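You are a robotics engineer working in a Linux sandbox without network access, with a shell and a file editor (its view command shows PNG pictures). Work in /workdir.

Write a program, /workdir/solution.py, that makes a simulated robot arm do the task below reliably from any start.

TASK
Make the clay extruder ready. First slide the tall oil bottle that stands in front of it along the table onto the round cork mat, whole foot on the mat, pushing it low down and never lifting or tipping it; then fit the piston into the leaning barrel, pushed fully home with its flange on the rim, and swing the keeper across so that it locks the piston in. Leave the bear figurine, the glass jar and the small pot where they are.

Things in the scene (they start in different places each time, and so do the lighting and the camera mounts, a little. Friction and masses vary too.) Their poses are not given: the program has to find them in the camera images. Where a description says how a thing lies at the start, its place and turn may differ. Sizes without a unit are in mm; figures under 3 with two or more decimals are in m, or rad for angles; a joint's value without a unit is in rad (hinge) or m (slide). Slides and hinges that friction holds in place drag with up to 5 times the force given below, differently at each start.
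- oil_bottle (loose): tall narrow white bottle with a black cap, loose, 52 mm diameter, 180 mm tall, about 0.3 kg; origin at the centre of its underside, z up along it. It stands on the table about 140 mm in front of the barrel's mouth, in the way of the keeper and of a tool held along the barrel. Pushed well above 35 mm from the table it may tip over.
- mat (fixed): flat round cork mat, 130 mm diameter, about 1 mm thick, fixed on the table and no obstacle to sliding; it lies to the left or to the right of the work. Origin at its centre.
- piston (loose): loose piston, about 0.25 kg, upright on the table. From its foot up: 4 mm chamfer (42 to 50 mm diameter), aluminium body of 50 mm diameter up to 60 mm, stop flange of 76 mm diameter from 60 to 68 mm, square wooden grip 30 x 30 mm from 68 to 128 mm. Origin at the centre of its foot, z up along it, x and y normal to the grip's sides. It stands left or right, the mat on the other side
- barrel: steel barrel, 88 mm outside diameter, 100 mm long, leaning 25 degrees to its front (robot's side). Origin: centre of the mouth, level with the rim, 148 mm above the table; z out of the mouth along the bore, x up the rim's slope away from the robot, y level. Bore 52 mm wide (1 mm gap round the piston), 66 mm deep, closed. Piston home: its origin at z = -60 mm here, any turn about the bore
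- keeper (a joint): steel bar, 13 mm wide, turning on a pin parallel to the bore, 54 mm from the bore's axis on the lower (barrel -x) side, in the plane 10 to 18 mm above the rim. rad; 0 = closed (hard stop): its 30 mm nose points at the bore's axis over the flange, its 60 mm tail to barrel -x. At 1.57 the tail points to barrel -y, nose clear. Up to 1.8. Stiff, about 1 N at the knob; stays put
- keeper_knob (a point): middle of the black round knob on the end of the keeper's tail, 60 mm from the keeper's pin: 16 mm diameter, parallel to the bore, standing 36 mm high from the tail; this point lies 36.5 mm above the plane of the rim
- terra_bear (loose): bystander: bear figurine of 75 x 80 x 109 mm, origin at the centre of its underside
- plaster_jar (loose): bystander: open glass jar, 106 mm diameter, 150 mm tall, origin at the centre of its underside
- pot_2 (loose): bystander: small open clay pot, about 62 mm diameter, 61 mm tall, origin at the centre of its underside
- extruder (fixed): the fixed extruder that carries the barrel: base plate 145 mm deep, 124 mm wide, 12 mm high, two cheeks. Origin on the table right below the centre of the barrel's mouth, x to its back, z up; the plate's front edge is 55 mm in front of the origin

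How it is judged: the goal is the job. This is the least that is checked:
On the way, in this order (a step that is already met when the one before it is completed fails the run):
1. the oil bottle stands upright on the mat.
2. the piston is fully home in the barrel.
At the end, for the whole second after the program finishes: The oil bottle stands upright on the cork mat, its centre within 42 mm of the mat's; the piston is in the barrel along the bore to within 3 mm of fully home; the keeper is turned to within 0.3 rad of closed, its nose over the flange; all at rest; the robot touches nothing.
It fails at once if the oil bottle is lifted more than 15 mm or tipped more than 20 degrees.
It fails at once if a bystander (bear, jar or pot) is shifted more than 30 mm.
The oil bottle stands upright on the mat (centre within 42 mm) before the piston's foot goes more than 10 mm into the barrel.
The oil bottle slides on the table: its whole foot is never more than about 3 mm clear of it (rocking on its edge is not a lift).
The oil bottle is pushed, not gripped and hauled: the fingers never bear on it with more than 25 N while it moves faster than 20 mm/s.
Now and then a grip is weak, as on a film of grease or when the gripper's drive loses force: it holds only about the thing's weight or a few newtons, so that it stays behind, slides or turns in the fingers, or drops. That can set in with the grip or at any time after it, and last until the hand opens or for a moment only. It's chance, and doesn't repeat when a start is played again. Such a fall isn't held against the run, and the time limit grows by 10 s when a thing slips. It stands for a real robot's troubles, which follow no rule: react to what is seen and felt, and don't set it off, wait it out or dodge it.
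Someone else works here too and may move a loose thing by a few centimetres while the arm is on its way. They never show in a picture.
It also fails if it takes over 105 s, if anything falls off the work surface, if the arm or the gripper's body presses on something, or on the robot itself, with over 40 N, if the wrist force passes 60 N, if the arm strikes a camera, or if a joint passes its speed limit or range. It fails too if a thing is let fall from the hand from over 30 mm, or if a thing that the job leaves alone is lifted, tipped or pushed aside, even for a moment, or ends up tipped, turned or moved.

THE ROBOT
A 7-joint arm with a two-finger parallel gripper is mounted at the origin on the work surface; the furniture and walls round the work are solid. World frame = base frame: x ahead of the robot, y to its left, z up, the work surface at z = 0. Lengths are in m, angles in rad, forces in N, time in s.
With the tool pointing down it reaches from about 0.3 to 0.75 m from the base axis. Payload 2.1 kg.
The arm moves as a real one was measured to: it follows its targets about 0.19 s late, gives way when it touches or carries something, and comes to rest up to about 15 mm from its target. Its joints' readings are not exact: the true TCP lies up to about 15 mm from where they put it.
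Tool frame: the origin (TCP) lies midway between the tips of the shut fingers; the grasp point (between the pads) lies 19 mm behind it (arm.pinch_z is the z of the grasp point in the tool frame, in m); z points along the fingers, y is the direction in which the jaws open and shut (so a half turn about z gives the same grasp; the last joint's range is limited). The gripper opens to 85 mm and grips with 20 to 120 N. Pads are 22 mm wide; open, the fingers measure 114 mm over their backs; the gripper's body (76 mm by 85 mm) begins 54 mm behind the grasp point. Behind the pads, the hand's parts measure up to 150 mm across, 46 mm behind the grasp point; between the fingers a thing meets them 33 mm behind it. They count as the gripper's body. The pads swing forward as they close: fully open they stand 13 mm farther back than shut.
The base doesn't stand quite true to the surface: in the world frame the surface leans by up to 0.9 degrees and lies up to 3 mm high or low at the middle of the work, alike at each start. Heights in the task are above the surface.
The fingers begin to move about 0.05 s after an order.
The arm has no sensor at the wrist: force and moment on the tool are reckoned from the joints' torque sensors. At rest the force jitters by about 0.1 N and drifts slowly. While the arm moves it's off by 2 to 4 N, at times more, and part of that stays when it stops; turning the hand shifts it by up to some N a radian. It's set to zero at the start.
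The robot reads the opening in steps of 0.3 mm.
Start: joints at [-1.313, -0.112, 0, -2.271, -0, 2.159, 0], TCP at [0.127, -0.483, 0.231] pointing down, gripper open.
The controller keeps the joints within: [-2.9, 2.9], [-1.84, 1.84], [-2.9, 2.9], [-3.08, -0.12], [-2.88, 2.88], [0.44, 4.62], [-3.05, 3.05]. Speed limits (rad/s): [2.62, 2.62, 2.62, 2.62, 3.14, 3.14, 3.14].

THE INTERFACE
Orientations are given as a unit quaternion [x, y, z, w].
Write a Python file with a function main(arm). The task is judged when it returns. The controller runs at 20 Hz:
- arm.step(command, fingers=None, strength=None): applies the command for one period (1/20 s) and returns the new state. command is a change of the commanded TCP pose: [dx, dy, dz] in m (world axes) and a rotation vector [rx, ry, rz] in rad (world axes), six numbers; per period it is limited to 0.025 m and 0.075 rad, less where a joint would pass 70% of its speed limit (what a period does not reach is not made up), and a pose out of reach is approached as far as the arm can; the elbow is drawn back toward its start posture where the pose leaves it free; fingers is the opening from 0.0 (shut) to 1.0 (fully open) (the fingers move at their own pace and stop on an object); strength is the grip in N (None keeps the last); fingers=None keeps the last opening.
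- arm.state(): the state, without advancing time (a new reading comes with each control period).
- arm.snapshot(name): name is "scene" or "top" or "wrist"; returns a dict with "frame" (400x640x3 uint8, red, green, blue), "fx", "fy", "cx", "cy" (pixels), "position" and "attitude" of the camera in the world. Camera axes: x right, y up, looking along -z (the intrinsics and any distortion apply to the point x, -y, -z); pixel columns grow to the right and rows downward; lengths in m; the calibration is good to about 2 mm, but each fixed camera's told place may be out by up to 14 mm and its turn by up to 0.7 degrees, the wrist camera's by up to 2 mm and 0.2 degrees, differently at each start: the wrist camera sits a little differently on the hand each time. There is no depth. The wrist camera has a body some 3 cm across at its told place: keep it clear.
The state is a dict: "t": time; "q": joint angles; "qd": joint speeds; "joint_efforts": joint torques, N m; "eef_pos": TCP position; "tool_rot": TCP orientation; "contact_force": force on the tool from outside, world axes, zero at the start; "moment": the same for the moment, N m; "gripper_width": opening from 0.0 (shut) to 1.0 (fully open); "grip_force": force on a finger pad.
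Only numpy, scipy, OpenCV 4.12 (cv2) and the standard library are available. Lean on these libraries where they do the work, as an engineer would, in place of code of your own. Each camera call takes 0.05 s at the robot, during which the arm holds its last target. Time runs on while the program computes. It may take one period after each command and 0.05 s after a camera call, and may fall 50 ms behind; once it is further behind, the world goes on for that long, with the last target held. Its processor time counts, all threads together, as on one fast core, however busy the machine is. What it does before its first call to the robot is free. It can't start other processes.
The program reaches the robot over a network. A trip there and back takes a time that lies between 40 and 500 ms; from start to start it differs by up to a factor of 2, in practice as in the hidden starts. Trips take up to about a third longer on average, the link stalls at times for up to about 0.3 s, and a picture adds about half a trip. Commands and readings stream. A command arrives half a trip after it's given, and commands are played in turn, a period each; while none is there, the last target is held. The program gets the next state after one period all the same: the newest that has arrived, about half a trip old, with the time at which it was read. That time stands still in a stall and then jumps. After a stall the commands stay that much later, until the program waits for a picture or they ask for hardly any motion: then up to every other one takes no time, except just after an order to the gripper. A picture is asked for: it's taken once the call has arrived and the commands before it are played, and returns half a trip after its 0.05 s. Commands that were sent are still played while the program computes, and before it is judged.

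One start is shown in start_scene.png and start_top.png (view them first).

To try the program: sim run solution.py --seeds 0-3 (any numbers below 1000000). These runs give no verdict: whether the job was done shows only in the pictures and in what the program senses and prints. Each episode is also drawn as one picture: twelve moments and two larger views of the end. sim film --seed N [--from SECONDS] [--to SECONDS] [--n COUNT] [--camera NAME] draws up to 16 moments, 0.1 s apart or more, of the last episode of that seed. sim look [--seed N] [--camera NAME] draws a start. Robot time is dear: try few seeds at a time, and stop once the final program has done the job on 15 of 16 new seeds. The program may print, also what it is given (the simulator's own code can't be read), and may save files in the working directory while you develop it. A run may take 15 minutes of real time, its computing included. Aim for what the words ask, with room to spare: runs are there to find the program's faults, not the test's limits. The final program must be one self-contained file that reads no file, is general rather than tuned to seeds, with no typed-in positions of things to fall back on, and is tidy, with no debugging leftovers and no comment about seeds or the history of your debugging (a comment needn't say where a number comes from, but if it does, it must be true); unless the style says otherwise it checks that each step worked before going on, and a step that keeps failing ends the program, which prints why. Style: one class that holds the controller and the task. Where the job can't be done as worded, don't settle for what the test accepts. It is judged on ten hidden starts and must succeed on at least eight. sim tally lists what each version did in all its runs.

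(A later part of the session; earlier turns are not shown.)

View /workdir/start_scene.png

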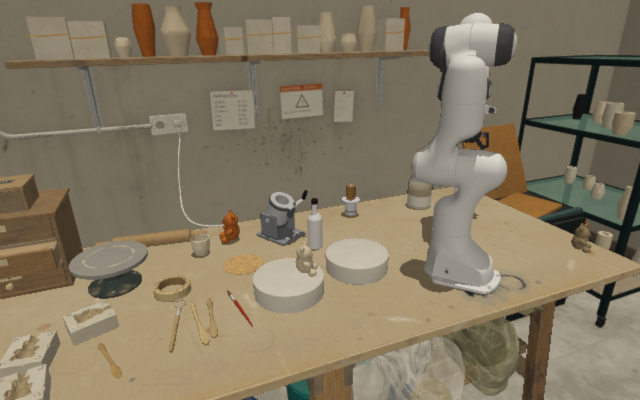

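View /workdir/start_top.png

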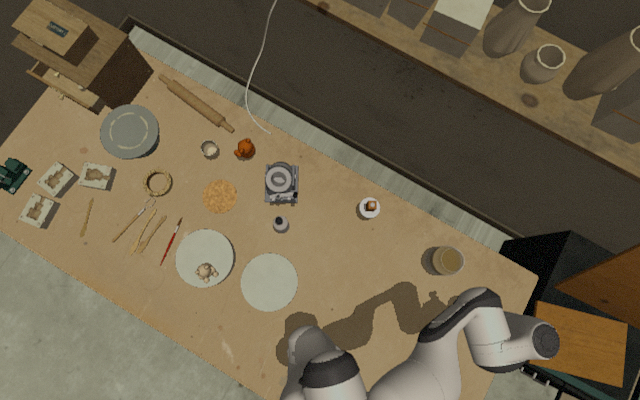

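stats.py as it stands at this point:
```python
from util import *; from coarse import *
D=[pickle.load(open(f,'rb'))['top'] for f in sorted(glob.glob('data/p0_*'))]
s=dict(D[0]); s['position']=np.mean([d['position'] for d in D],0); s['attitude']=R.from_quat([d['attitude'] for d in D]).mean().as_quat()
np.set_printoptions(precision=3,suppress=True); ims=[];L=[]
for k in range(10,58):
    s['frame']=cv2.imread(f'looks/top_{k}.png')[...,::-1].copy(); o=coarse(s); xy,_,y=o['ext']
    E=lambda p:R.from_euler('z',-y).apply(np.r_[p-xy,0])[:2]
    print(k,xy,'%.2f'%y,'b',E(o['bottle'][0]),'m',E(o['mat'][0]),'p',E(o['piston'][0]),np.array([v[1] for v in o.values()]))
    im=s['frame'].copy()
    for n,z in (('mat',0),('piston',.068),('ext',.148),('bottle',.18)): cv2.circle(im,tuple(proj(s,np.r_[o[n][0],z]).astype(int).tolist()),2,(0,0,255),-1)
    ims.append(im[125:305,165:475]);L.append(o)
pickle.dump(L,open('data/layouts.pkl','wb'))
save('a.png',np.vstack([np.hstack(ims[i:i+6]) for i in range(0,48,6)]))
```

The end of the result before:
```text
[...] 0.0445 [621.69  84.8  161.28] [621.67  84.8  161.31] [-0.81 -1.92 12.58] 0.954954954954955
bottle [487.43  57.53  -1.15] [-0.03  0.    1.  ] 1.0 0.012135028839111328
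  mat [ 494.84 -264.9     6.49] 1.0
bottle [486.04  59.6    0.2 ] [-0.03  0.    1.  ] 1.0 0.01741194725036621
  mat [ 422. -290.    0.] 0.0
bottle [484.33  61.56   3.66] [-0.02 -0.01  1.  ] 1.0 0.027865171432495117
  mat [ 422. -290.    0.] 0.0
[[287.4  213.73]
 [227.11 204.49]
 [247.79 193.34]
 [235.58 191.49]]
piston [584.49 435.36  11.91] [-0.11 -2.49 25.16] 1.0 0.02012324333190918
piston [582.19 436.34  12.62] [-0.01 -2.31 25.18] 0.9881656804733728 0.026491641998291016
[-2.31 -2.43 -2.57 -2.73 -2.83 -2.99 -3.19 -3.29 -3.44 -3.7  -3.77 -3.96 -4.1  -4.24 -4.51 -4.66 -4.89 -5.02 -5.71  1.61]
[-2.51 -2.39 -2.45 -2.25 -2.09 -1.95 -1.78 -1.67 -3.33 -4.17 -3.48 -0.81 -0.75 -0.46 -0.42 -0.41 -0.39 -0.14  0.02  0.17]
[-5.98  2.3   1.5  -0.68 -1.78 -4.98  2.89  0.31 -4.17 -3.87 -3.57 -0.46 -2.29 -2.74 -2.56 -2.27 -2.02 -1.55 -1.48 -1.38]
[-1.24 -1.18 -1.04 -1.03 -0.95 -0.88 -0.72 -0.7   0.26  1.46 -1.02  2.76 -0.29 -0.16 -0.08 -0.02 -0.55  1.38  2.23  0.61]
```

```bash
cd /workdir; cat > part_const.py <<'E'
PERIOD = 0.05
FULL_OPENING = 0.085
DOWN = turn("x", np.pi)  # the tool pointing against a frame's z axis
TRAVEL_HEIGHT = 0.26

# The things. A model lists (cue, convex solid, solids of the same thing that hide it).
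MOUTH = shift(z=0.148) @ turn("y", np.radians(-25))  # the barrel in the extruder's frame
HOME = shift(z=-0.060)  # the piston in the barrel's frame
PIN = shift(x=-0.054)  # the keeper's pin in the barrel's frame
KNOB = shift(x=-0.060)  # the knob in the keeper's frame
PLATE = box((-0.055, 0.090), (-0.062, 0.062), (0, 0.012), 0.002)
CHEEKS = box((-0.005, 0.090), (-0.062, 0.062), (0, 0.110))
GRIP = box((-0.015, 0.015), (-0.015, 0.015), (0.066, 0.128), 0.002)
FLANGE = cylinder(0.038, 0.0605, 0.0675)
BOTTLE_BODY = np.vstack([cylinder(0.024, 0), cylinder(0.0256, 0.003, 0.115)])
BOTTLE_NECK = cylinder(0.018, 0.120, 0.180)
BARREL = [("steel", cylinder(0.044, 0), []),
          ("dark", cylinder(0.0275, 0), []),
          ("grey", apply(inverse(MOUTH), PLATE), [cylinder(0.048, 0, -0.1), apply(inverse(MOUTH), CHEEKS)])]
PISTON = [("grey", FLANGE, [GRIP]), ("grey", cylinder(0.008, 0.129), []), ("warm", GRIP, [])]
BOTTLE = [("grey", BOTTLE_BODY, [BOTTLE_NECK])]
MAT = [("warm", cylinder(0.065, 0.001), [])]
KEEPER = [("dark", apply(KNOB, cylinder(0.008, 0.020, 0.054)), [])]

# The hand as spheres (x, y, z, radius) in the tool frame: fingers, knuckles, body, camera, wrist and its bulge.
HAND = np.array([(0, s * y, z, r) for s in (-1, 1) for y, z, r in
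                 ((0.024, -0.010, 0.013), (0.028, -0.032, 0.015), (0.045, -0.060, 0.020), (0.045, -0.085, 0.022))]
                + [(0, 0, -0.105, 0.045), (0, 0, -0.140, 0.043), (-0.074, 0, -0.142, 0.022), (0, 0, -0.175, 0.045),
                   (0, 0, -0.205, 0.048), (0, 0, -0.250, 0.055), (0.047, 0.047, -0.200, 0.025)])
FORK = 0.036  # opening with which the two fingertips cradle the bottle's back
FORK_CLEARANCE = 0.009  # from the lowest corner of the fingers to the table
GRASP_HEIGHT = 0.104  # of the grasp point on the piston
GRIP_FORCE = 70

# The part of the table that is searched in the top picture.
CELL = 0.0025
GRID = np.stack(np.meshgrid(np.arange(0.15, 0.8, CELL), np.arange(-0.6, 0.62, CELL), [0], indexing="ij"), -1)[:, :, 0]


class ExtruderTask:
    """The arm's controller and the job."""

    def __init__(self, arm):
        self.arm = arm
        self.state = arm.state()
        self.target = self.sent = self.hand
        self.trail = [self.target] * 14  # the latest targets, which the arm is still following
        self.trim = np.zeros(6)  # added to the target to make up for friction and sag

    def run(self):
        self.survey()
        self.repeat(self.push_bottle, 4, "the bottle did not get onto the mat")
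        self.repeat(self.fit_piston, 4, "the piston did not get home")
        self.repeat(self.close_keeper, 3, "the keeper did not close")
        self.report("done: bottle on the mat, piston home, keeper closed")

    def repeat(self, attempt, tries, failure):
        if not any(attempt() for _ in range(tries)):
            raise RuntimeError(f"{failure} in {tries} tries")

    def report(self, text):
        print(f"{self.state['t']:5.1f} s  {text}")

    # ---------------------------------------------------------------- motion

    @property
    def hand(self):
        return quat_pose(self.state["eef_pos"], self.state["tool_rot"])

    @property
    def opening(self):
        return self.state["gripper_width"] * FULL_OPENING

    def step(self, target, trimming=True, **gripper):
        """One period toward the target. The trim integrates the arm's distance from its recent trail."""
        self.target = target
        self.trail = self.trail[1:] + [target]
        if trimming:
            hand = self.hand
            late = np.array(self.trail[:9])
            error = difference(late[np.argmin(np.sum((late - hand) ** 2 * [0.02, 0.02, 0.02, 1], axis=(1, 2)))], hand)
            error = np.clip(error, -np.repeat([0.004, 0.015], 3), np.repeat([0.004, 0.015], 3))
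            limit = np.repeat([0.018, 0.05], 3)
            self.trim = np.clip(self.trim + 0.08 * error, -limit, limit)
        command = difference(displaced(target, self.trim), self.sent)
        command /= max(1, norm(command[:3]) / 0.024, norm(command[3:]) / 0.07)
        self.sent = displaced(self.sent, command)
        self.state = self.arm.step(command, **gripper)

    def follow(self, path, duration, limit=22, trimming=True):
        """Follow path(0..1). Stops and returns False if the force on the tool changes by more than `limit`."""
        rate = np.convolve(np.ones(int(duration / PERIOD) + 1), np.ones(8))
        rest = force = self.state["contact_force"]
        for u in np.cumsum(rate) / rate.sum():
            self.step(path(min(u, 1)), trimming)
            force = 0.6 * force + 0.4 * self.state["contact_force"]
            if norm(force - rest) > limit:
                self.step(self.hand, trimming=False)
                return False
        return True

    def move(self, goal, speed=0.2, spin=0.9, **options):
        """Move in a straight line."""
        start = self.target
        change = difference(goal, start)
        duration = max(norm(change[:3]) / speed, norm(change[3:]) / spin)
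        return self.follow(lambda u: displaced(start, u * change), duration, **options)

    def go(self, goal, speed=0.2):
        """A straight move that should meet nothing."""
        if not self.move(goal, speed):
            raise RuntimeError("the arm ran into something")

    def travel(self, goal, speed=0.3):
        """Swing round the base to a pose above the things, turning the wrist the way that it has room to."""
        def split(T):
            azimuth = np.arctan2(T[1, 3], T[0, 3])
            twist = heading(turn("z", -azimuth) @ T)
            lean = difference(turn("z", -azimuth - twist) @ T, DOWN)[3:]
            return np.r_[azimuth, twist, norm(T[:2, 3]), T[2, 3], lean]

        def path(u):
            azimuth, twist, radius, z, *lean = start + u * change
            z += max(TRAVEL_HEIGHT - z, 0) * min(1, 5 * u, 5 - 5 * u)
            return turn("z", azimuth) @ shift(radius, 0, z) @ turn("z", twist) @ pose(rotvec=lean) @ DOWN

        start = split(self.target)
        change = split(goal) - start
        distance = norm([change[0] * (start[2] + change[2] / 2), change[2], change[3]])
        angle = np.hypot(max(abs(change[1]), abs(change[0] + change[1])), norm(change[4:]))
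        if not self.follow(path, max(distance / speed, angle / 1.1), limit=30):
            raise RuntimeError("the arm ran into something")

    def settle(self, tolerance=0.004, patience=2.0):
        """Wait until the arm stands still at its target."""
        for count in range(int(patience / PERIOD)):
            self.step(self.target)
            error = difference(self.target, self.hand)
            still = np.abs(self.state["qd"]).max() < 0.04
            if count > 3 and still and norm(error[:3]) < tolerance and norm(error[3:]) < 6 * tolerance:
                break

    def order_fingers(self, opening, strength=20):
        self.step(self.target, False, fingers=opening / FULL_OPENING, strength=strength)

    def work_fingers(self, opening, strength=20):
        """Open or shut the fingers and wait until they have stopped."""
        self.order_fingers(opening, strength)
        began = self.state["t"]
        since, width = began, self.opening
        while self.state["t"] - began < 0.6 or self.state["t"] - since < 0.14:
            self.step(self.target, trimming=False)
            if abs(self.opening - width) > 0.0005:
                since, width = self.state["t"], self.opening

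E
cat > part_task.py <<'E'
    def look(self, camera="wrist"):
        shot = self.develop(self.arm.snapshot(camera))
        self.state = self.arm.state()
        return shot

    def own_hand(self):
        """The parts of the hand that hide things from the wrist camera, as solids in the world."""
        gap, tip = self.opening / 2, -0.013 * (self.opening / FULL_OPENING) ** 2
        finger = box((-0.011, 0.011), (gap, gap + 0.012), (tip - 0.04, tip))
        links = box((-0.016, 0.016), (gap + 0.002, 0.07), (-0.09, tip - 0.04))
        body = box((-0.032, 0.032), (-0.043, 0.043), (-0.12, -0.078))
        return [apply(self.hand, s) for s in (body, finger, links, finger * [1, -1, 1], links * [1, -1, 1])]

    def best_turn(self, shot, T, model, angles, covers):
        """The turn about T's z axis at which the model matches best."""
        return max(angles, key=lambda a: self.contrast(shot, T @ turn("z", a), model, np.zeros((1, 3)), covers)[0])

    def see_barrel(self, shot, reach, covers=()):
        """Update the barrel's pose; returns whether it was seen."""
        covers = [*self.own_hand(), *covers]
        T = self.search(shot, self.barrel, BARREL[:2], reach, covers)
        T, share = self.fit(shot, T, BARREL[::2], [0.01, 0.01, 0.01, 0.02, 0.02, 0.05], covers)
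        if share > 0.6:
            self.barrel = T
        return share > 0.6

    def see_bottle(self, shot, reach):
        covers = self.own_hand()
        T = self.search(shot, self.bottle, BOTTLE, reach, covers)
        T, share = self.fit(shot, T, BOTTLE, [0.01, 0.01, 0.01, 0.01, 0.01, 0], covers, widths=(12, 6, 3, 2))
        if share > 0.6:
            self.bottle = T
        return share > 0.6

    def see_mat(self, shot):
        covers = self.own_hand() + [apply(self.bottle, s) for s in (BOTTLE_BODY, BOTTLE_NECK)]
        T = self.search(shot, shift(*self.mat[:2], self.bottle[2, 3]), MAT, 0.03, covers)
        T, share = self.fit(shot, T, MAT, [0.02, 0.02, 0.002, 0, 0, 0], covers)
        if share > 0.6:
            self.mat = T[:3, 3]
        return share > 0.6

    def see_standing_piston(self, shot, reach):
        covers = self.own_hand()
        T = self.search(shot, self.piston, PISTON[:2], reach, covers)
        T = T @ turn("z", self.best_turn(shot, T, PISTON[2:], np.radians(np.arange(-45, 45, 5)), covers))
        T, share = self.fit(shot, T, PISTON, [0.01, 0.01, 0.01, 0.02, 0.02, 0.2], covers)
        if share > 0.7:
            self.piston = T
        return share > 0.7

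    def see_held_piston(self, shot):
        """Update the piston's pose in the hand; returns whether it is still there."""
        if not 0.026 < self.opening < 0.036:
            return False
        covers, hand = self.own_hand(), self.hand
        slides = np.array([hand[:3, :3] @ (x, 0, z) for x in np.arange(-0.008, 0.009, 0.002)
                           for z in np.arange(-0.01, 0.04, 0.002)])
        T = hand @ self.held
        T = pose(slides[np.argmax(self.contrast(shot, T, PISTON, slides, covers))]) @ T
        T, share = self.fit(shot, T, PISTON, [0.005, 0.005, 0.005, 0.02, 0.02, 0.02], covers)
        if share > 0.5:
            self.held = inverse(hand) @ T
        return share > 0.5

    def see_keeper(self, shot, covers=()):
        """The keeper's angle, or None if its knob isn't seen."""
        covers = [*self.own_hand(), *covers]
        pin = self.barrel @ PIN
        angle = self.best_turn(shot, pin, KEEPER, np.arange(-0.04, 1.9, 0.04), covers)
        T, share = self.fit(shot, pin @ turn("z", angle), KEEPER, [0.001, 0.001, 0.001, 0, 0, 0.1], covers, (4, 2))
        return heading(inverse(pin) @ T) if share > 0.5 else None

    # ---------------------------------------------------------------- layout

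    def from_above(self, shot, cue, z):
        """A cue of the top picture laid out on the grid, for things at height z."""
        return np.nan_to_num(self.sample(cue, self.project(shot, GRID + (0, 0, z))))

    def colours(self, shot):
        """How grey, how cork-coloured and how wood-coloured each pixel is, measured against the table."""
        warm = shot["warm"] - np.median(self.from_above(shot, shot["warm"], 0)[40:180, 80:])
        return [np.clip(c, 0, 1) for c in ((-warm - 0.08) / 0.12, (warm - 0.08) / 0.1, (warm - 0.1) / 0.3)]

    @staticmethod
    def ring(layer, inner, outer):
        """The layer's mean over a ring round each cell."""
        n = int(outer / CELL) + 1
        radius = np.hypot(*np.mgrid[-n:n + 1, -n:n + 1]) * CELL
        kernel = np.float32((radius >= inner) & (radius <= outer))
        return cv2.filter2D(layer, -1, kernel / kernel.sum())

    @staticmethod
    def peak(score, least, name):
        if score.max() < least:
            raise RuntimeError(f"the {name} can't be found in the top picture")
        return GRID[np.unravel_index(np.argmax(score), score.shape)]

    def piston_score(self, shot, grey, wood):
        flange = self.from_above(shot, grey, 0.066)
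        return np.minimum(self.ring(flange, 0.026, 0.037) - self.ring(flange, 0.041, 0.050),
                          1.5 * self.ring(self.from_above(shot, wood, 0.11), 0, 0.018))

    def survey(self):
        """Find the things, and everything else that stands on the table, in the top picture."""
        shot = self.look("top")
        grey, cork, wood = self.colours(shot)
        layer = self.from_above(shot, cork, 0)
        self.mat = self.peak(self.ring(layer, 0.040, 0.063) - self.ring(layer, 0.068, 0.080), 0.6, "mat")
        self.piston = pose(self.peak(self.piston_score(shot, grey, wood), 0.35, "piston"))

        layer = self.from_above(shot, grey, 0.012)
        yaws, scores = np.radians(np.arange(-30, 31, 3)), []
        for yaw in yaws:
            x, y = np.tensordot(turn("z", -yaw)[:2, :2], np.mgrid[-45:46, -45:46] * CELL, 1)
            outside = np.max([-0.055 - x, x - 0.090, abs(y) - 0.062], axis=0)
            plate, border = (outside < 0) & (outside > -0.03), (outside > 0) & (outside < 0.015) & (x < 0.04)
            scores.append(cv2.filter2D(layer, -1, np.float32(plate / plate.sum() - border / border.sum())))
        best = np.argmax(np.max(scores, axis=(1, 2)))
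        extruder = pose(self.peak(scores[best], 0.7, "extruder"), (0, 0, yaws[best]))
        self.barrel = extruder @ MOUTH

        layer = self.from_above(shot, grey, 0.08)
        in_front = norm(GRID - apply(extruder, (-0.14, 0, 0)), axis=-1) < 0.08
        self.bottle = pose(self.peak((self.ring(layer, 0, 0.026) - self.ring(layer, 0.034, 0.044)) * in_front,
                                     0.5, "bottle"))

        # The rest: grey slabs are low; what stands on them and what is coloured counts as tall.
        low = grey > 0.5
        tall = cv2.morphologyEx(np.uint8((binary_fill_holes(low) & ~low) | (wood > 0.9)), cv2.MORPH_OPEN,
                                np.ones((4, 4)))
        known = ((self.mat, 0.08), (self.piston[:3, 3], 0.06), (self.bottle[:3, 3], 0.06),
                 (apply(extruder, (0.02, 0, 0)), 0.125))
        unknown = np.all([norm(GRID - centre, axis=-1) > radius for centre, radius in known], axis=0)
        clutter = []
        for mask, heights in ((low, (0.03, 0.055)), (tall, (0.07, 0.10, 0.13, 0.16))):
            taken = (self.from_above(shot, np.float32(mask), np.mean(heights)) > 0.5) & unknown
            clutter += [GRID[::3, ::3][taken[::3, ::3]] + (0, 0, z) for z in heights]
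        self.clutter = np.vstack(clutter)
        self.report(f"found the extruder at {extruder[:2, 3].round(3)}, the bottle at {self.bottle[:2, 3].round(3)}, "
                    f"the mat at {self.mat[:2].round(3)} and the piston at {self.piston[:2, 3].round(3)}")

    def obstacles(self, with_piston):
        """A search tree of points on the things that the hand must keep clear of."""
        plate = np.array(list(itertools.product(np.linspace(-0.055, 0.09, 15), np.linspace(-0.062, 0.062, 13), [0.012])))
        extruder = [apply(inverse(MOUTH), plate), cylinder(0.046, *np.linspace(-0.1, 0, 8), count=24),
                    apply(PIN, cylinder(0.01, -0.03, 0, 0.02, count=8))]
        for angle in (1.45, 1.8):
            extruder.append(apply(PIN @ turn("z", angle) @ KNOB, cylinder(0.008, 0.01, 0.03, 0.055, count=8)))
        points = [self.clutter, apply(self.barrel, np.vstack(extruder))]
        if with_piston:
            points += [apply(self.piston, s) for s in (FLANGE, cylinder(0.02, 0.09, 0.11, 0.128, count=16))]
        return cKDTree(np.vstack(points))

    # ---------------------------------------------------------------- the bottle

    def push_poses(self, posture, u):
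        """The bottle's places and the hand's poses at the fractions u of the push to the mat.

        The posture holds, counted toward the extruder: by how much the path sets out aside of the
        straight line, by how much the hand is turned against the path at first and at last, the
        hand's roll, and then its tilt from the vertical.
        """
        swerve, first_skew, last_skew, roll, tilt = posture
        u = np.atleast_1d(u)[:, None]
        start, line = self.bottle[:3, 3], (self.mat - self.bottle[:3, 3]) * (1, 1, 0)
        inward = -np.sign(line[1])
        via = apply(turn("z", inward * swerve), 0.35 * line)
        places = start + 2 * u * (1 - u) * via + u ** 2 * line
        tangent = (1 - 2 * u) * via + u * line
        yaw = np.arctan2(tangent[:, 1:2], tangent[:, :1]) + inward * (first_skew + u * (last_skew - first_skew))

        tool = turn("x", -inward * roll) @ turn("y", -tilt) @ turn("z", np.pi) @ DOWN
        front_corners = apply(tool, (-0.011, 0, -0.002))
        lowest = apply(tool, box((-0.011, 0.011), (-FORK / 2 - 0.008, FORK / 2 + 0.008), (-0.01, -0.002)))[:, 2].min()
        standoff = np.sqrt(0.026 ** 2 - (FORK / 2 * np.cos(roll)) ** 2)
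        frames = np.tile(np.eye(4), (len(u), 1, 1))
        frames[:, :3, :3], frames[:, :3, 3] = Rotation.from_euler("z", yaw).as_matrix(), places
        return places, frames @ shift(-standoff - front_corners[0], -front_corners[1], FORK_CLEARANCE - lowest) @ tool

    @staticmethod
    def behind(fork, back, up):
        """The fork drawn `back` from the bottle along the table, then `up` along the fingers."""
        away = np.r_[np.cross(fork[:3, 1], (0, 0, 1))[:2], 0]
        return pose(-back * away / norm(away)) @ fork @ shift(z=-up)

    def plan_push(self):
        """The plainest posture that keeps hand and bottle well clear of everything."""
        obstacles = self.obstacles(with_piston=True)

        def clearance(posture):
            places, hands = self.push_poses(posture, np.linspace(0, 1, 20))
            hands = np.array([self.behind(hands[0], 0.012, up) for up in (0, 0.03, 0.06)] + list(hands))
            spheres = np.einsum("nij,kj->nki", hands[:, :3, :3], HAND[:, :3]) + hands[:, None, :3, 3]
            twist = np.abs(np.angle((hands[:, 0, 0] + 1j * hands[:, 1, 0]) / (hands[:, 0, 3] + 1j * hands[:, 1, 3])))
            if twist.max() > np.radians(150):
                return -1.0
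            return min((obstacles.query(spheres, distance_upper_bound=0.1)[0] - HAND[:, 3]).min(),
                       obstacles.query(places + (0, 0, 0.012))[0].min() - 0.026)

        postures = np.radians(list(itertools.product((-30, -15, 0, 15, 28), (0, 12, 24), (0, -15), (0, 12), (43, 37))))
        effort = np.abs(postures - np.radians((0, 0, 0, 0, 43))) @ (0.004, 0.010, 0.005, 0.020, 0.020)
        room = np.array([clearance(p) for p in postures])
        best = np.argmax(np.minimum(room, 0.03) - effort)
        return postures[best], room[best]

    def push_bottle(self):
        """Cradle the bottle's back, low down, between the two fingertips and push it onto the mat."""
        def fork(u=0.0):
            return self.push_poses(posture, u)[1][0]

        self.order_fingers(FORK)
        posture, _ = self.plan_push()
        self.travel(self.behind(fork(), 0.012, 0.28))
        self.settle(0.008)
        shot, before = self.look(), self.barrel[:3, 3]
        if self.see_barrel(shot, 0.05):
            offset = (self.barrel[:3, 3] - before) * (1, 1, 0)
            self.mat, self.clutter = self.mat + offset, self.clutter + offset
            self.bottle, self.piston = pose(offset) @ self.bottle, pose(offset) @ self.piston
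        if not self.see_bottle(shot, 0.07):
            self.report("the bottle isn't seen")
            return False
        posture, room = self.plan_push()
        self.report(f"pushing the bottle, with {room * 1000:.0f} mm of room")
        if room < 0.003:
            raise RuntimeError("there is no room for the hand behind the bottle")
        self.go(self.behind(fork(), 0.012, 0.22))

        pushed = True
        for up, speed in ((0.08, 0.2), (0.005, 0.1)):
            before = self.bottle[:2, 3]
            self.go(self.behind(fork(), 0.012, up), speed)
            self.settle()
            if not self.see_bottle(self.look(), 0.06) or norm(self.bottle[:2, 3] - before) > 0.015:
                self.report("the bottle has been moved")
                pushed = False
                break
        pushed = pushed and self.move(fork(), 0.03, limit=15) and self.push_along(posture)

        self.go(self.behind(self.target, 0.015, 0), 0.06)
        self.go(self.behind(self.target, 0, 0.1))
        self.settle(0.008)
        shot = self.look()
        seen = self.see_bottle(shot, 0.05) and pushed and self.see_mat(shot)
        miss = norm(self.mat[:2] - self.bottle[:2, 3])
        self.go(self.behind(self.target, 0, 0.17), 0.3)
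        self.report(f"the bottle stands {miss * 1000:.0f} mm from the middle of the mat")
        return seen and miss < 0.028

    def push_along(self, posture):
        """Push in stretches; between them, check that the bottle came along and correct height and aim."""
        grid = np.linspace(0, 1, 101)
        places, hands = self.push_poses(posture, grid)
        lengths = np.r_[0, np.cumsum(norm(np.diff(places, axis=0), axis=1))]
        near = max(lengths[-1] - 0.08, 0)
        stops = [*np.linspace(0, near, int(np.ceil(near / 0.16)) + 1), lengths[-1]]
        correction = wanted = np.zeros(3)
        for start, stop in zip(stops, stops[1:]):
            def path(u):
                index = np.interp(start + u * (stop - start), lengths, np.arange(len(grid)))
                i = min(int(index), len(grid) - 2)
                on_path = displaced(hands[i], (index - i) * difference(hands[i + 1], hands[i]))
                return pose(correction + (wanted - correction) * (u, u, min(1, 4 * u))) @ on_path

            if not self.follow(path, (stop - start) / 0.07, limit=16):
                self.report("the push met with resistance")
                return False
            correction = wanted
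            expected = places[np.argmin(abs(lengths - stop))] + correction
            self.bottle[:3, 3] = expected
            if stop == stops[-1]:
                break
            self.settle()
            shot = self.look()
            if not self.see_bottle(shot, 0.02) or norm(self.bottle[:2, 3] - expected[:2]) > 0.015:
                self.report("the bottle did not come along")
                return False
            wanted = correction + (0, 0, self.bottle[2, 3] - expected[2])
            if stop == near and self.see_mat(shot):
                wanted[:2] = (self.mat - places[-1] - self.bottle[:3, 3] + expected)[:2]
        return True

    # ---------------------------------------------------------------- the piston

    def plan_grasp(self):
        """The grasp from above across whichever pair of the grip's sides leaves the fingers more room."""
        obstacles = self.obstacles(with_piston=False)
        azimuth = np.arctan2(self.piston[1, 3], self.piston[0, 3])

        def merit(grasp):
            twist = heading(turn("z", -azimuth - np.pi / 4) @ grasp)
            room = (obstacles.query(apply(grasp, HAND[:, :3] * (1, 1.25, 1)))[0] - HAND[:, 3]).min()
            return min(room, 0.03) - 0.003 * abs(twist) - (abs(twist) > np.pi / 2)

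        return max((self.piston @ turn("z", k * np.pi / 2) @ shift(z=GRASP_HEIGHT + self.arm.pinch_z) @ DOWN
                    for k in range(4)), key=merit)

    def pick_piston(self):
        self.order_fingers(0.06)
        azimuth = np.arctan2(self.piston[1, 3], self.piston[0, 3])
        self.travel(shift(*self.piston[:2, 3], 0.23) @ turn("z", azimuth + 0.4) @ DOWN)
        self.settle(0.008)
        if not self.see_standing_piston(self.look(), 0.08):
            return False
        for _ in range(4):
            grasp, before = self.plan_grasp(), self.piston
            self.go(grasp @ shift(z=-0.062))
            self.settle(0.003)
            if not self.see_standing_piston(self.look(), 0.06):
                return False
            if norm(difference(self.piston, before)[:3]) < 0.012:
                break
            self.report("the piston has been moved")
        grasp = min((self.piston @ turn("z", k * np.pi / 2) @ shift(z=GRASP_HEIGHT + self.arm.pinch_z) @ DOWN
                     for k in range(4)), key=lambda g: norm(difference(g, self.target)[3:]))
        if self.move(grasp, 0.07, limit=12):
            self.settle(0.002, 1.5)
            self.work_fingers(0, GRIP_FORCE)
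            self.held = inverse(self.hand) @ self.piston
            self.go(shift(z=0.025) @ grasp, 0.08)
            self.settle(0.008)
            if self.check_hold(self.look()):
                return True
        self.release()
        return False

    def check_hold(self, shot):
        before = self.held
        if not self.see_held_piston(shot):
            self.report("the piston isn't in the hand")
            return False
        self.report(f"held {difference(self.held, before).round(4)} {self.held[:3,3].round(4)} {self.state['grip_force']:.1f}")
        return True

    def release(self):
        self.work_fingers(0.055)
        self.go(self.target @ shift(z=-0.08))

    def over_barrel(self, y, z):
        """The hand's pose that puts the piston's foot at (0, y, z) of the barrel, jaws up and down the slope."""
        upright = turn("z", np.pi / 2) @ DOWN
        return self.barrel @ shift(0, y, z) @ turn("z", -heading(upright @ self.held)) @ self.flip(upright) @ inverse(self.held)

    def fit_piston(self):
        if not self.pick_piston():
            return False
        self.go(shift(z=0.19) @ self.target, 0.25)
        for y, z in ((0.06, 0.06), (0, 0.02), (0, 0.02)):
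            goal = self.over_barrel(y, z)
            self.travel(goal, 0.25) if y else self.go(goal, 0.1)
            self.settle(0.004 if y else 0.0015)
            shot = self.look()
            if not self.check_hold(shot):
                return False
            ok = self.see_barrel(shot, 0.025 if y else 0.006, [apply(self.hand @ self.held, s) for s in (FLANGE, GRIP)])
            self.report(f"{ok} {difference(inverse(self.barrel) @ self.hand @ self.held, np.eye(4)).round(4)}")
        self.move(self.over_barrel(0, -0.008), 0.025, limit=14)
        self.move(self.over_barrel(0, -0.072), 0.035, limit=18, trimming=False)
        for _ in range(12):
            self.step(self.target, trimming=False)
        self.report(f"in {difference(inverse(self.barrel) @ self.hand @ self.held, np.eye(4)).round(4)}")
        self.piston = self.hand @ self.held
        self.move(self.hand, trimming=False)
        self.release()
        return self.inspect()[0]

    def inspect(self):
        """Look at the filled barrel: whether the piston is home, and the keeper's angle."""
        self.settle(0.008)
        shot = self.look()
        home = self.barrel @ HOME @ turn("z", heading(inverse(self.barrel) @ self.piston))
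        in_barrel = inverse(self.barrel) @ home
        ok = self.see_barrel(shot, 0.008, [apply(home, s) for s in (FLANGE, GRIP)])
        T, share = self.fit(shot, self.barrel @ in_barrel, PISTON[1:], [0.0005, 0.0005, 0.02, 0.003, 0.003, 0.3],
                            self.own_hand(), widths=(12, 6, 3, 2))
        gap = (inverse(self.barrel @ HOME) @ T)[2, 3]
        self.keeper = self.see_keeper(shot, [apply(T, GRIP)])
        self.report(f"inspect {ok} {share:.2f} gap {gap*1000:.1f} keeper {self.keeper}")
        return share > 0.5 and gap < 0.003, self.keeper

    # ---------------------------------------------------------------- the keeper

    def close_keeper(self):
        """Take the knob between the pads and lead it round the pin to the stop."""
        def on_knob(angle, z=0.028):
            return self.barrel @ PIN @ turn("z", angle) @ KNOB @ shift(z=z) @ DOWN

        start = self.keeper
        self.order_fingers(0.04)
        self.go(on_knob(start, 0.09))
        if self.move(on_knob(start), 0.07, limit=12):
            self.settle(0.003, 1.0)
            self.work_fingers(0)
            self.report(f"knob {self.opening}")
            self.follow(lambda u: on_knob(start - u * (start + 0.05)), (start + 0.05) / 0.6, limit=20)
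            self.settle(0.004, 0.8)
            self.move(self.hand, trimming=False)
            self.work_fingers(0.04)
        self.go(self.target @ shift(z=-0.07))
        self.go(self.barrel @ shift(-0.06, 0, 0.11) @ DOWN)
        home, angle = self.inspect()
        return home and angle is not None and angle < 0.12


def main(arm):
    task = ExtruderTask(arm)
    try:
        task.run()
    except RuntimeError as failure:
        task.report(f"stopped: {failure}")
E
python3 - <<'E'
s=open('/workdir/part_task.py').read()
s=s.replace('''        upright = turn("z", np.pi / 2) @ DOWN
        return self.barrel @ shift(0, y, z) @ turn("z", -heading(upright @ self.held)) @ self.flip(upright) @ inverse(self.held)
''','''        spin = np.pi / 2 - heading(inverse(self.held))
        return self.barrel @ shift(0, y, z) @ turn("z", spin) @ inverse(self.held)
''')
open('/workdir/part_task.py','w').write(s)
E
cat part_head.py part_const.py part_vis.py part_task.py > solution.py
cat > t_plan.py <<'E'
from solution import *
import pickle,glob,time,kin,sys
np.set_printoptions(precision=2,suppress=True,linewidth=160)
D=[pickle.load(open(f,'rb')) for f in sorted(glob.glob('data/p0_*'))]
s=dict(D[0]['top']); s['position']=np.mean([d['top']['position'] for d in D],0); s['attitude']=Rotation.from_quat([d['top']['attitude'] for d in D]).mean().as_quat()
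lo=np.array([-2.9,-1.84,-2.9,-3.08,-2.88,.44,-3.05]);hi=np.array([2.9,1.84,2.9,-.12,2.88,4.62,3.05])
class A:
    pinch_z=-.0187
    def __init__(a): a.q=kin.Q0.copy(); a.T=np.eye(4); a.T[:3,3],a.T[:3,:3]=kin.fk(a.q); a.Q=[]
    def state(a): return dict(t=len(a.Q)*.05,eef_pos=a.T[:3,3],tool_rot=Rotation.from_matrix(a.T[:3,:3]).as_quat(),contact_force=np.zeros(3),gripper_width=1,qd=np.zeros(7))
    def snapshot(a,n): return dict(s)
    def step(a,c,**k):
        a.T=displaced(a.T,c)
        for _ in range(2):
            p,Rm=kin.fk(a.q);J=kin.jac(a.q);Ji=np.linalg.pinv(J);T=np.eye(4);T[:3,3]=p;T[:3,:3]=Rm
            a.q=a.q+Ji@difference(a.T,T)+(np.eye(7)-Ji@J)@((kin.Q0-a.q)*[0.3,1,1,1,1,1,.3])*.02
        a.Q.append(a.q);return a.state()
for k in range(10,58):
    s['frame']=cv2.imread(f'looks/top_{k}.png')[...,::-1].copy(); a=A(); t=ExtruderTask(a); t.report=lambda x:0
    st=t.step; t.step=lambda T,tr=0,**k: st(T,False)
    t0=time.time();t.survey();t1=time.time();p,room=t.plan_push();t2=time.time()
    f=lambda u:t.push_poses(p,u)[1][0]
    t.travel(t.behind(f(0),.012,.28));t.go(f(0));t.follow(f,5);t.go(t.behind(t.target,.015,.27));
    g=t.plan_grasp();t.travel(g@shift(z=-.14));t.go(g);t.held=inverse(g)@t.piston;t.go(shift(z=.2)@g);t.travel(t.over_barrel(.06,.06));t.go(t.over_barrel(0,-.06))
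    Q=np.array(a.Q);m=np.minimum(Q-lo,hi-Q).min(0)
    print(k,'%.2f %.2f'%(t1-t0,t2-t1),np.degrees(p),'room %.0f'%(room*1e3),'margin %.2f j%d'%(m.min(),m.argmin()+1),'qd %.2f'%(abs(np.diff(Q,axis=0)).max()*20))
print(f(0),t.bottle[:3,3],t.behind(f(0),.1,0)[:3,3])
E
python3 t_plan.py
```

```text
10 0.24 0.09 [-15.   0.   0.   0.  43.] room 14 margin 0.44 j4 qd 1.36
11 0.21 0.09 [-30.   0.   0.   0.  43.] room 16 margin 0.20 j4 qd 1.17
12 0.22 0.08 [ 0. 24.  0.  0. 37.] room 15 margin 0.68 j4 qd 1.30
13 0.21 0.05 [-15.   0.   0.   0.  43.] room 36 margin 0.48 j4 qd 1.12
14 0.21 0.07 [-15.  12. -15.   0.  43.] room 2 margin 0.52 j4 qd 1.11
15 0.22 0.06 [-15.  12.   0.   0.  43.] room 30 margin 0.43 j4 qd 1.13
16 0.22 0.07 [  0.  24. -15.   0.  37.] room 10 margin 0.46 j4 qd 1.05
17 0.21 0.09 [-30.   0.   0.   0.  43.] room 30 margin 0.28 j4 qd 1.32
18 0.21 0.10 [-30.   0.   0.   0.  43.] room 17 margin -66.19 j7 qd 1416.54
19 0.21 0.05 [ 0. 12.  0.  0. 37.] room 31 margin 0.25 j4 qd 1.01
20 0.21 0.07 [  0.  12. -15.   0.  43.] room -5 margin 0.44 j4 qd 1.04
21 0.21 0.06 [ 0. 24.  0.  0. 43.] room 37 margin 0.19 j4 qd 1.02
22 0.21 0.07 [-15.   0.   0.   0.  43.] room 30 margin 0.36 j4 qd 1.01
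23 0.20 0.09 [-30.  24. -15.   0.  37.] room 25 margin -106.63 j1 qd 1575.23
24 0.22 0.09 [-15.  12.   0.   0.  43.] room 3 margin 0.41 j4 qd 1.45
25 0.22 0.07 [ 0. 12.  0.  0. 43.] room 32 margin 0.53 j4 qd 1.03
26 0.22 0.08 [ 0. 24.  0.  0. 43.] room 23 margin 0.74 j4 qd 1.24
27 0.21 0.09 [-15.  24.   0.   0.  37.] room 16 margin 0.51 j4 qd 1.47
28 0.21 0.06 [  0.  24. -15.   0.  37.] room 14 margin 0.35 j4 qd 1.02
29 0.23 0.10 [-15.   0.   0.   0.  43.] room -6 margin 0.45 j4 qd 1.20
30 0.23 0.09 [-30.   0.   0.   0.  43.] room 25 margin 0.30 j4 qd 1.10
31 0.22 0.07 [-15.  12.   0.   0.  43.] room 29 margin 0.69 j4 qd 1.23
32 0.22 0.06 [ 15.  12. -15.   0.  37.] room 3 margin 0.14 j4 qd 1.11
33 0.22 0.06 [-15.  24.   0.   0.  43.] room 36 margin 0.54 j4 qd 1.07
34 0.22 0.05 [ 0.  0.  0.  0. 43.] room -31 margin 0.28 j4 qd 1.09
35 0.22 0.07 [-15.  12.   0.   0.  43.] room 34 margin 0.58 j4 qd 1.52
36 0.22 0.05 [  0.  12. -15.   0.  37.] room 0 margin 0.19 j4 qd 1.08
37 0.22 0.10 [ 0.  0.  0.  0. 43.] room -5 margin 0.51 j4 qd 1.41
38 0.22 0.08 [ 15.   0. -15.   0.  43.] room -24 margin 0.45 j4 qd 1.12
39 0.23 0.08 [-15.   0.   0.   0.  43.] room -8 margin 0.42 j4 qd 1.18
40 0.23 0.08 [-30.  24.   0.   0.  43.] room 40 margin -244.21 j4 qd 2994.45
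41 0.22 0.08 [-30.   0.   0.   0.  43.] room 19 margin -209.72 j4 qd 5283.40
42 0.24 0.11 [ 0. 24.  0.  0. 43.] room 17 margin 0.62 j4 qd 1.39
43 0.24 0.08 [ 15.  24. -15.   0.  43.] room -12 margin 0.00 j4 qd 1.12
44 0.24 0.08 [-15.   0.   0.   0.  43.] room -5 margin 0.56 j4 qd 1.63
45 0.24 0.07 [ 15.   0. -15.   0.  43.] room -27 margin 0.19 j4 qd 1.07
46 0.22 0.09 [ 0. 24.  0.  0. 43.] room 2 margin 0.72 j4 qd 1.27
47 0.24 0.07 [ 15.   0. -15.   0.  43.] room -26 margin 0.19 j4 qd 1.06
48 0.23 0.09 [ 28.  24. -15.   0.  43.] room -14 margin -0.18 j4 qd 1.69
49 0.25 0.11 [-15.  24.   0.   0.  43.] room 43 margin 0.51 j4 qd 1.29
50 0.26 0.09 [-15.  12. -15.   0.  43.] room 2 margin 0.58 j4 qd 1.07
51 0.26 0.09 [-30.   0. -15.   0.  43.] room -3 margin -36.32 j4 qd 434.59
52 0.24 0.10 [-30.  12.   0.   0.  43.] room 27 margin 0.27 j4 qd 0.93
53 0.23 0.07 [ 15.  12. -15.   0.  43.] room -12 margin 0.14 j4 qd 1.10
54 0.24 0.08 [ 0. 24.  0.  0. 43.] room 32 margin 0.74 j4 qd 1.17
55 0.22 0.10 [-15.  12. -15.   0.  43.] room -5 margin 0.63 j4 qd 1.30
56 0.23 0.07 [-15.   0.   0.   0.  43.] room -22 margin 0.40 j4 qd 1.04
57 0.24 0.08 [  0.   0. -15.   0.  43.] room -26 margin 0.44 j4 qd 1.11
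[[-0.23 -0.95  0.22  0.4 ]
 [-0.69  0.32  0.65 -0.04]
 [-0.68  0.   -0.73  0.02]
 [ 0.    0.    0.    1.  ]] [ 0.41 -0.02  0.  ] [ 0.37 -0.14  0.02]
```

```bash
cd /workdir; sed '/^for k in range(10,58)/,$d' t_plan.py > t_env.py; cat > t_plan2.py <<'E'
from t_env import *
ims=[]
for k in (14,18,20,23,29,34,37,40,45,48,55,57):
    s['frame']=cv2.imread(f'looks/top_{k}.png')[...,::-1].copy(); a=A(); t=ExtruderTask(a); t.report=lambda x:0
    t.survey();p,room=t.plan_push();o=t.obstacles(True)
    pl,h=t.push_poses(p,np.linspace(0,1,20));sp=np.array([apply(H,HAND[:,:3]) for H in h]);d,i=o.query(sp);d=d-HAND[:,3];j=np.unravel_index(d.argmin(),d.shape)
    print(k,room,d.min(),j,o.data[i[j]])
    im=np.full((400,600,3),255,np.uint8);px=lambda q:(int((.6-q[1])*500),int((.85-q[0])*500))
    for q in o.data[np.argsort(o.data[:,2])]: cv2.circle(im,px(q),1,(int(255-q[2]*1400),0,int(q[2]*1400)),-1)
    for q in pl: cv2.circle(im,px(q),13,(0,160,0),1)
    for n in (0,j[0],19):
        for q,r in zip(sp[n],HAND[:,3]): cv2.circle(im,px(q),int(r*500),(90,90,90),1)
    cv2.putText(im,str(k),(10,30),0,1,0);ims.append(im)
cv2.imwrite('a.png',np.vstack([np.hstack(ims[i:i+3]) for i in (0,3,6,9)]))
E
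python3 t_plan2.py
```

View /workdir/a.png

```text
14 0.0021409279293499693 0.0021409279293499693 (np.int64(19), np.int64(2)) [ 0.37 -0.19  0.07]
18 0.01709264033281797 0.01709264033281797 (np.int64(5), np.int64(2)) [0.35 0.14 0.06]
20 -0.004963118276361209 -0.004963118276361214 (np.int64(18), np.int64(6)) [0.5  0.31 0.07]
23 0.025451469020116736 0.025451469020116736 (np.int64(19), np.int64(2)) [ 0.38 -0.22  0.07]
29 -0.005562423425493042 -0.005562423425493042 (np.int64(19), np.int64(2)) [ 0.39 -0.18  0.07]
34 -0.03119097549549418 -0.03119097549549418 (np.int64(19), np.int64(8)) [0.52 0.31 0.1 ]
37 -0.004617701926620598 -0.004617701926620598 (np.int64(19), np.int64(3)) [ 0.42 -0.2   0.07]
40 0.04011540617059524 0.04011540617059524 (np.int64(0), np.int64(6)) [0.58 0.09 0.01]
45 -0.026651502975270514 -0.026651502975270514 (np.int64(19), np.int64(8)) [0.51 0.3  0.1 ]
48 -0.014364364718203102 -0.014364364718203102 (np.int64(19), np.int64(8)) [0.52 0.27 0.1 ]
55 -0.005303114391080416 -0.0051255276210567455 (np.int64(19), np.int64(3)) [ 0.47 -0.2   0.07]
57 -0.02623147051010959 -0.02623147051010959 (np.int64(19), np.int64(8)) [0.53 0.27 0.1 ]
```

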